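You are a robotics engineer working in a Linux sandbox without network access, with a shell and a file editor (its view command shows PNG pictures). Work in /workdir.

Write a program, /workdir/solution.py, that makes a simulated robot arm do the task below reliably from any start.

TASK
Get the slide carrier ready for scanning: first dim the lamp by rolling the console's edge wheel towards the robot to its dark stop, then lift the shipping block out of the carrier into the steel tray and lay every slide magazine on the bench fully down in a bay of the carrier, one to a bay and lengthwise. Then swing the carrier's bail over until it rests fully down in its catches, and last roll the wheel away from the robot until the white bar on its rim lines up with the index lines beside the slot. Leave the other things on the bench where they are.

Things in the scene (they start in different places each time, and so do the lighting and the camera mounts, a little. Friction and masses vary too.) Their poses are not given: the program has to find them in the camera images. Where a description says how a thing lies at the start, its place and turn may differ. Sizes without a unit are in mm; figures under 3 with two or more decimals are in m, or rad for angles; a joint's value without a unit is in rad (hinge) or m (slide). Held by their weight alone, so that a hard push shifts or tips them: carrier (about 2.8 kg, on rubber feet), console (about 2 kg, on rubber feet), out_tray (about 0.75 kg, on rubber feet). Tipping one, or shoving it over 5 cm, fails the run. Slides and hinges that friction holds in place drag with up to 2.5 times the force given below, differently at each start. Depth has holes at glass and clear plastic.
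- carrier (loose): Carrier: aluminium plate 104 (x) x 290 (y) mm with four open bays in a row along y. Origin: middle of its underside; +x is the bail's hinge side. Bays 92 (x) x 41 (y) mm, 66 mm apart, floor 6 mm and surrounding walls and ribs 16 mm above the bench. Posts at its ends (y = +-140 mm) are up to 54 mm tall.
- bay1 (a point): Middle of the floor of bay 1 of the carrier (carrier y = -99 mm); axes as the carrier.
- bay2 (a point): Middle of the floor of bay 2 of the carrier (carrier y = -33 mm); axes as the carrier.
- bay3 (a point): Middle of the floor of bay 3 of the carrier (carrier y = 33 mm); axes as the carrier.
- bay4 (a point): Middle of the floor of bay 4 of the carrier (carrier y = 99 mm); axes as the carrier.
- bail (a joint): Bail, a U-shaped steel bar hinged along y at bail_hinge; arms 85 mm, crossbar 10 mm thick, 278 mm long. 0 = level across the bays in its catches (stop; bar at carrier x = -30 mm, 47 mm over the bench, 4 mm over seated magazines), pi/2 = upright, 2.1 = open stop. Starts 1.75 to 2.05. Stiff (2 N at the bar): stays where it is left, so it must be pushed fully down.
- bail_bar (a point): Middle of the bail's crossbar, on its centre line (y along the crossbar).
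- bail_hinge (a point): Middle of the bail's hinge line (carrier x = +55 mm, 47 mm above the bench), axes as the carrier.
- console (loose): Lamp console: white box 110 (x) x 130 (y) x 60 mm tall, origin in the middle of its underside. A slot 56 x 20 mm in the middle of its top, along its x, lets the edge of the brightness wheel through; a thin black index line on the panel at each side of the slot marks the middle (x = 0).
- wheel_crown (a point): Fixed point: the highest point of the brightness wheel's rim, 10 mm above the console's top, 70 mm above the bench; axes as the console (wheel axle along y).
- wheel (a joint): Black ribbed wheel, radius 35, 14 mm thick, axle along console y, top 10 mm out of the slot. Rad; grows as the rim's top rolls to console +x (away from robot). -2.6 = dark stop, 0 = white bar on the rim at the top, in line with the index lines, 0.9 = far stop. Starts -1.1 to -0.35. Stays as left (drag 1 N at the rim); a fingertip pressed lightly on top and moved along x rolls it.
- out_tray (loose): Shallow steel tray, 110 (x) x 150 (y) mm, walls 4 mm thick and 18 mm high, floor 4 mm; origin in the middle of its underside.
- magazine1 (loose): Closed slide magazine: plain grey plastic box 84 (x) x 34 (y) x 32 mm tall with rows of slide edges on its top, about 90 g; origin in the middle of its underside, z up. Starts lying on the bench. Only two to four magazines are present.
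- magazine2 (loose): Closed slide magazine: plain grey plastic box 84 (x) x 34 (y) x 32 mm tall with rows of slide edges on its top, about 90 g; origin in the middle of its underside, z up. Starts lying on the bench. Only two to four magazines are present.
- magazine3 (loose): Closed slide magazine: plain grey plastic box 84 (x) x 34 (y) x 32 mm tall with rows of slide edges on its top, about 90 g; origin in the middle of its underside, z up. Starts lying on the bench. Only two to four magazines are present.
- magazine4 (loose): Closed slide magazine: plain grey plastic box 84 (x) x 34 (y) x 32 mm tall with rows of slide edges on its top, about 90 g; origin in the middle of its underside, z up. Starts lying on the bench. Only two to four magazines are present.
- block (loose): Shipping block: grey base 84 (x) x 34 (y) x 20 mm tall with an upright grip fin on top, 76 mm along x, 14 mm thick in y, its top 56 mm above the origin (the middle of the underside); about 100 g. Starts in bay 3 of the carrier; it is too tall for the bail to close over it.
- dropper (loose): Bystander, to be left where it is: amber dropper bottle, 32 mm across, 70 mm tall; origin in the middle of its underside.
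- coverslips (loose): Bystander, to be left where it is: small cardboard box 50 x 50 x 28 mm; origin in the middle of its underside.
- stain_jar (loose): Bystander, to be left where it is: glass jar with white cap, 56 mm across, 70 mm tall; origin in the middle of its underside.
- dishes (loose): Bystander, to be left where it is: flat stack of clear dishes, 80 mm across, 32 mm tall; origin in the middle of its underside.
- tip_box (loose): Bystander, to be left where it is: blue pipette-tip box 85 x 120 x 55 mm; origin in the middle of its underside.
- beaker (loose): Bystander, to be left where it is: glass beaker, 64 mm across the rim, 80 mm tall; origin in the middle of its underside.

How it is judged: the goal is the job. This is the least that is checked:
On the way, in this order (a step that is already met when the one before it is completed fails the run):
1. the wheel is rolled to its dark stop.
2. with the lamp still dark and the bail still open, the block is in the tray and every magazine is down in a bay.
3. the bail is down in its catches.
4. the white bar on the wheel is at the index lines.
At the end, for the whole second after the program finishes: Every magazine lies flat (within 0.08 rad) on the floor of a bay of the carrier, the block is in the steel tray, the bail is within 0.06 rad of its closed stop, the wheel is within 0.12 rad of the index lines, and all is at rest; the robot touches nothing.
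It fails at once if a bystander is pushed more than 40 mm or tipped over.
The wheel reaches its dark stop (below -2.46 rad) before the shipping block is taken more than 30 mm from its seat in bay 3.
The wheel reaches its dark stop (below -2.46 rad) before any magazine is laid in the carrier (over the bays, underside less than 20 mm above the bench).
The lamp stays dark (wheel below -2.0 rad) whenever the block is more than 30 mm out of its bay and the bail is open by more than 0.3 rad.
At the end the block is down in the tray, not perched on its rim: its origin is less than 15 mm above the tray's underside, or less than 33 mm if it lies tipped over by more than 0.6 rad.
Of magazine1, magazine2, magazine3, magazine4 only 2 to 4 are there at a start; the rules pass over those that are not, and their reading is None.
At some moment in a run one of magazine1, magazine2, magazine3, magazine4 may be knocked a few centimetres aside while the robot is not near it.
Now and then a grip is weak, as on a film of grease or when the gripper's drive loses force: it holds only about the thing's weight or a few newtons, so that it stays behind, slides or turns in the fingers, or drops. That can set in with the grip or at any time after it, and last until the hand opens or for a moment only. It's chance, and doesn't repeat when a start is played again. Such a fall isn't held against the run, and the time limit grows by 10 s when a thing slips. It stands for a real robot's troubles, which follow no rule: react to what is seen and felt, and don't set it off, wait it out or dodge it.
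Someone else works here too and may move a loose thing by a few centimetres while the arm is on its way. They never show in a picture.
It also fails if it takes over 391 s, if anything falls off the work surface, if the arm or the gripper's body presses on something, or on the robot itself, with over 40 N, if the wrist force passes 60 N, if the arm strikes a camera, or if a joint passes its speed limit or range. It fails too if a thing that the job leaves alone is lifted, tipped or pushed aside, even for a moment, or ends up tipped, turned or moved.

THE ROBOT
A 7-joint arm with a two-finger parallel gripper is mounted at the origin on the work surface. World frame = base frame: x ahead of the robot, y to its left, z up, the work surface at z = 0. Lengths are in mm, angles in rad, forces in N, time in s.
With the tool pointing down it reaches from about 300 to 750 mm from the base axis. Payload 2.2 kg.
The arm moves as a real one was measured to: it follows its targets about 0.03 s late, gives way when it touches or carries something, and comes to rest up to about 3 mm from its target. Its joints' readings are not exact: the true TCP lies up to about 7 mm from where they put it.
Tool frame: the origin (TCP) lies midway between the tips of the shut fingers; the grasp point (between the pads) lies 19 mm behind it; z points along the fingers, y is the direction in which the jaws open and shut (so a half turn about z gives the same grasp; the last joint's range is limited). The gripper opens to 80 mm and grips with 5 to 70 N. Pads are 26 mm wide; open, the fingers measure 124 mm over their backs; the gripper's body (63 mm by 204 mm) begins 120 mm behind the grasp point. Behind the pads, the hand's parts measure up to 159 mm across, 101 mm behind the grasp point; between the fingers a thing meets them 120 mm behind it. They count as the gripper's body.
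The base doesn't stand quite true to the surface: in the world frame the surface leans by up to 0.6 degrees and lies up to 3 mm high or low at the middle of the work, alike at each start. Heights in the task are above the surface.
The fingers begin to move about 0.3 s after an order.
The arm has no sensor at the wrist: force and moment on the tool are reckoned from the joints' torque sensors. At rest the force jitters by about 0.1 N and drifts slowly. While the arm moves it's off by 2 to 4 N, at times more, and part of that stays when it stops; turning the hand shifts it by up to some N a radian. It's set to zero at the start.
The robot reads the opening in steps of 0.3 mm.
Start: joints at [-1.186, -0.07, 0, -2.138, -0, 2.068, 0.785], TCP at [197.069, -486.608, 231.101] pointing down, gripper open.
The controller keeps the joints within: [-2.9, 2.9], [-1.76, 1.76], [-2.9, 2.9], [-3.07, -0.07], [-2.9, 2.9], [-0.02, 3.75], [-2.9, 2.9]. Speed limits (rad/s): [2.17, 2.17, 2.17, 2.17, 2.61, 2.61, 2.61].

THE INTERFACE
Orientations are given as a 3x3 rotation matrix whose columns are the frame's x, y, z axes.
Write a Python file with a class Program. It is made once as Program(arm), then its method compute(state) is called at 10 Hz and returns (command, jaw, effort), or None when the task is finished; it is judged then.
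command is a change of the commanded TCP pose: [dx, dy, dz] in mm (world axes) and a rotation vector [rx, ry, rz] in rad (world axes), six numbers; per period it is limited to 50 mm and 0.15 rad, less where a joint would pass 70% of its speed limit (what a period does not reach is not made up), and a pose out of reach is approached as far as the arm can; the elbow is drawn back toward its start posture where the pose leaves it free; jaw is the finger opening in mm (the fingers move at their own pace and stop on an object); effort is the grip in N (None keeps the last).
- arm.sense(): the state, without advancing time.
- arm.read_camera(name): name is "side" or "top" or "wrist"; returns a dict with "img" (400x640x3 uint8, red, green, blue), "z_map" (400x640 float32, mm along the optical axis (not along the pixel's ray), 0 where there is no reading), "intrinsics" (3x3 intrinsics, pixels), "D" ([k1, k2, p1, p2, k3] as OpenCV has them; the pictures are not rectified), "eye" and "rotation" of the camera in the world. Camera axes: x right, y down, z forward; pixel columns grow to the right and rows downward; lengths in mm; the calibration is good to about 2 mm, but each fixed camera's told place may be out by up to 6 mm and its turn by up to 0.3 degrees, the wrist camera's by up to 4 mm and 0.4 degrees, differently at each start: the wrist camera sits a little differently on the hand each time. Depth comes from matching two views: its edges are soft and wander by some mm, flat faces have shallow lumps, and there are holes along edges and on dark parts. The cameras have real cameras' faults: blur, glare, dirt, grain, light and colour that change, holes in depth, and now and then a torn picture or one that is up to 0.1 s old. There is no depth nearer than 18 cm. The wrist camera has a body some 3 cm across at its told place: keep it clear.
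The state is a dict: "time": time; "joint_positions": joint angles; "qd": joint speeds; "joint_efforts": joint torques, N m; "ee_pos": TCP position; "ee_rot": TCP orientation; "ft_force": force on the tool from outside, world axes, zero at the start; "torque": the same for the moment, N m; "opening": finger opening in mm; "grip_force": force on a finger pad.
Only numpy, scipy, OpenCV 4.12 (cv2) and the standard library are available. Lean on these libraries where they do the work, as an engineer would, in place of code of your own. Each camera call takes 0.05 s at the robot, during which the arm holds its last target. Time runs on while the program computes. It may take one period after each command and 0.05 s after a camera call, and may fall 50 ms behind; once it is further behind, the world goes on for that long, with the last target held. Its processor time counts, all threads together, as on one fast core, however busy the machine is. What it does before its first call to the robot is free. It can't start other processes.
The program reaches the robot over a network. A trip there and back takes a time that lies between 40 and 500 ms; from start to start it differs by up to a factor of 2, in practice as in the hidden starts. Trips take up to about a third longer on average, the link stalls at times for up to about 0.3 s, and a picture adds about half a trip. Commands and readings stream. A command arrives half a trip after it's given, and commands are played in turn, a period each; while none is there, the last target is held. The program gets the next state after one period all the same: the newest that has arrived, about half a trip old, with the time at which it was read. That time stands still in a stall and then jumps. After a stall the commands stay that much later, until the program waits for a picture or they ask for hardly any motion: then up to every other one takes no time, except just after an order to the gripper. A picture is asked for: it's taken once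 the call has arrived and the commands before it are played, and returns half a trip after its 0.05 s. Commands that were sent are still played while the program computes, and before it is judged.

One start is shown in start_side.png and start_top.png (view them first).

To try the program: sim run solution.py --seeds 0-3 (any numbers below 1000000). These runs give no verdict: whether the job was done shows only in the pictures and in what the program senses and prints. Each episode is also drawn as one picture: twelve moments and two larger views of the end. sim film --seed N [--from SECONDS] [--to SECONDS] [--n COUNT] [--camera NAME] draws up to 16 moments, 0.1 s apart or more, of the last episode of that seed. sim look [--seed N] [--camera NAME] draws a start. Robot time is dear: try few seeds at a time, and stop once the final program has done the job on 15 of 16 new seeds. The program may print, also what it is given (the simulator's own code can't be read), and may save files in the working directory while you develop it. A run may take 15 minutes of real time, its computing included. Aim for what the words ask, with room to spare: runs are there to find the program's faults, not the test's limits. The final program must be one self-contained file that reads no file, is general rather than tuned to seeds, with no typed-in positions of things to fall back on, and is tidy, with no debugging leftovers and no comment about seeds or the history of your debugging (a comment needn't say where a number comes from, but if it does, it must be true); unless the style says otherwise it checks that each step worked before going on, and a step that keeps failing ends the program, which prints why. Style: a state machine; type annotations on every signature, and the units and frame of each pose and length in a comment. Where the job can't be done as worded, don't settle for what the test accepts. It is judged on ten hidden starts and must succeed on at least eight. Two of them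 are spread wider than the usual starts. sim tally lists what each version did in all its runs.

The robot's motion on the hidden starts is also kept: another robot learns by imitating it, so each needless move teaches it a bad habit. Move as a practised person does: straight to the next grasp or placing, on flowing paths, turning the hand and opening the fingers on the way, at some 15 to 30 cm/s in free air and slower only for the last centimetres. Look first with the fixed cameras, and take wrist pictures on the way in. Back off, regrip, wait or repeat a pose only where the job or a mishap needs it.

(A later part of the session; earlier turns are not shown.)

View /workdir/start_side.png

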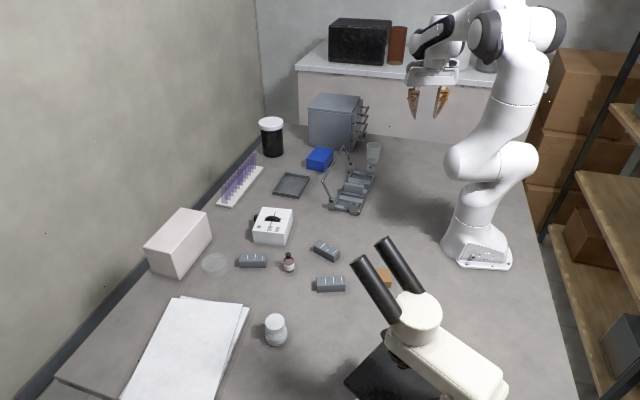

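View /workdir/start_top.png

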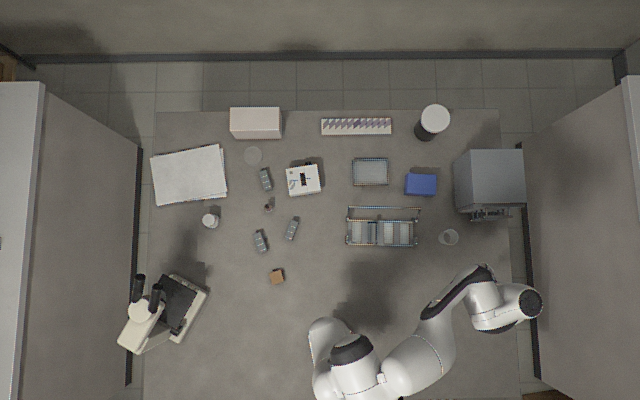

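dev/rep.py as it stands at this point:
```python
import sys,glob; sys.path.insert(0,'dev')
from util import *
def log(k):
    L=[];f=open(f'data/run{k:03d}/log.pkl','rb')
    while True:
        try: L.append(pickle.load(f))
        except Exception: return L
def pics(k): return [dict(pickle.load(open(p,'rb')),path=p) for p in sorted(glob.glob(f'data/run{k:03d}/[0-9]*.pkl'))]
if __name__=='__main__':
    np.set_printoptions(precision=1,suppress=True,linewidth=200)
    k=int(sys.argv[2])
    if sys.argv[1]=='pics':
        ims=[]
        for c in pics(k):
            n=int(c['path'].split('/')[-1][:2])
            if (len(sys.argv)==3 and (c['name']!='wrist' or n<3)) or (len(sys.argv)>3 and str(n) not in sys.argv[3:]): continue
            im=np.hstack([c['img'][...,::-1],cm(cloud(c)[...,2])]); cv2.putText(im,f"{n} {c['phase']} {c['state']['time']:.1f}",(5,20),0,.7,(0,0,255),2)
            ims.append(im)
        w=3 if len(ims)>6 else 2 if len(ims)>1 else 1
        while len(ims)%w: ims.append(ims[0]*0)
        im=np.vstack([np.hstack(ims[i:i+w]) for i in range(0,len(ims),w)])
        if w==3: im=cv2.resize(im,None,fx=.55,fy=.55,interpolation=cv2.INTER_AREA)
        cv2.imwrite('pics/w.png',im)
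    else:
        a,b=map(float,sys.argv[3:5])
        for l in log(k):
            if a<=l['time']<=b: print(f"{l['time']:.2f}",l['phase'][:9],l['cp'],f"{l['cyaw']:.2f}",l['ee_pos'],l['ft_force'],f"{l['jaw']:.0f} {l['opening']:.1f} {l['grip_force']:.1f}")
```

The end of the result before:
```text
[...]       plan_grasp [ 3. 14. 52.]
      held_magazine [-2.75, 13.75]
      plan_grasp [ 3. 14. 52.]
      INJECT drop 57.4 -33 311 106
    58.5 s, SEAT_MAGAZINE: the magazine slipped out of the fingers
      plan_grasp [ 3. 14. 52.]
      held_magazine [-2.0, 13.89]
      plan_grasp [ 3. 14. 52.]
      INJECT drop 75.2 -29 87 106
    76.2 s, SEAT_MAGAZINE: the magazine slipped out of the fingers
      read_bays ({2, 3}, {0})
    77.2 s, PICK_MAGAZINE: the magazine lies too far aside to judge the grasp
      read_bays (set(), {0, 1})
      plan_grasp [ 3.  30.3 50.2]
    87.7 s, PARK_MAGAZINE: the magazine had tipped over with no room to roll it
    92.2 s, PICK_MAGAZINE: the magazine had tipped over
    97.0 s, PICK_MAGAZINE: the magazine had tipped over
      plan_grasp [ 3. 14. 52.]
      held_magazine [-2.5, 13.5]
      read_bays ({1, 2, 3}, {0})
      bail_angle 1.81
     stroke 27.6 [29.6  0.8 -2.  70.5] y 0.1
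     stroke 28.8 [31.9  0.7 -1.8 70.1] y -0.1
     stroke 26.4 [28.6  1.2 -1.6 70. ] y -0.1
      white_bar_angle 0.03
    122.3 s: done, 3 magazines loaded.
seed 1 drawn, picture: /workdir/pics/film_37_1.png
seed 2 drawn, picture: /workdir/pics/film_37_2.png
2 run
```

View /workdir/pics/film_37_2.png

```bash
cd /workdir && python3 dev/rep.py pics 21; sim tally | tail -2
```

View /workdir/pics/w.png

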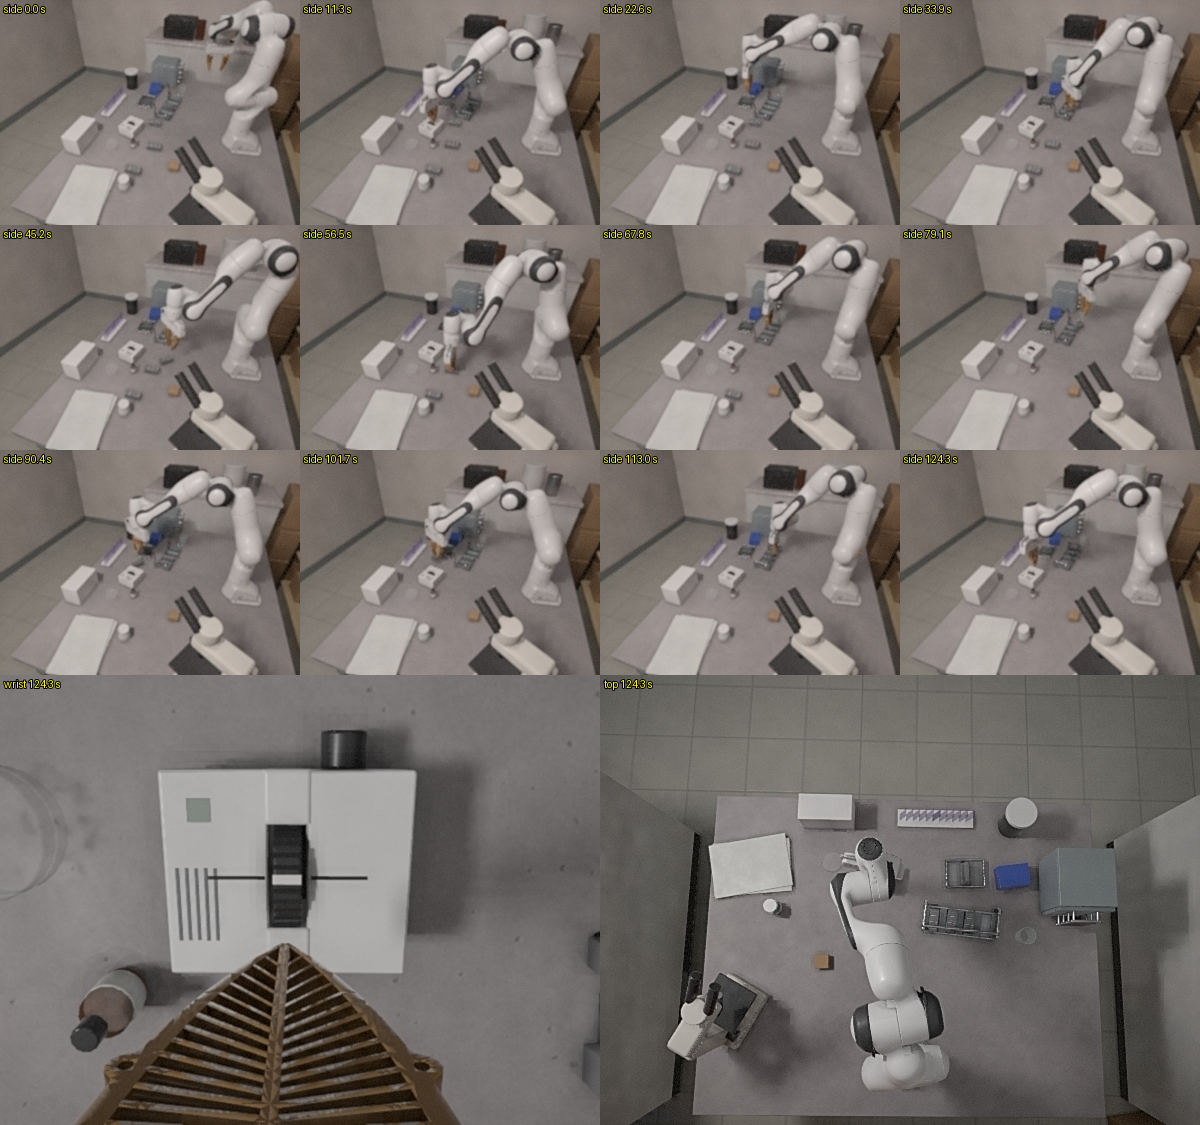

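```text
version 13, dev/injA.py: 2 runs, on seeds 1-2; peak wrist force 16 N, highest fall 75 mm, largest shift of a thing to be left alone 0 mm
The program as it stands hasn't run.
```

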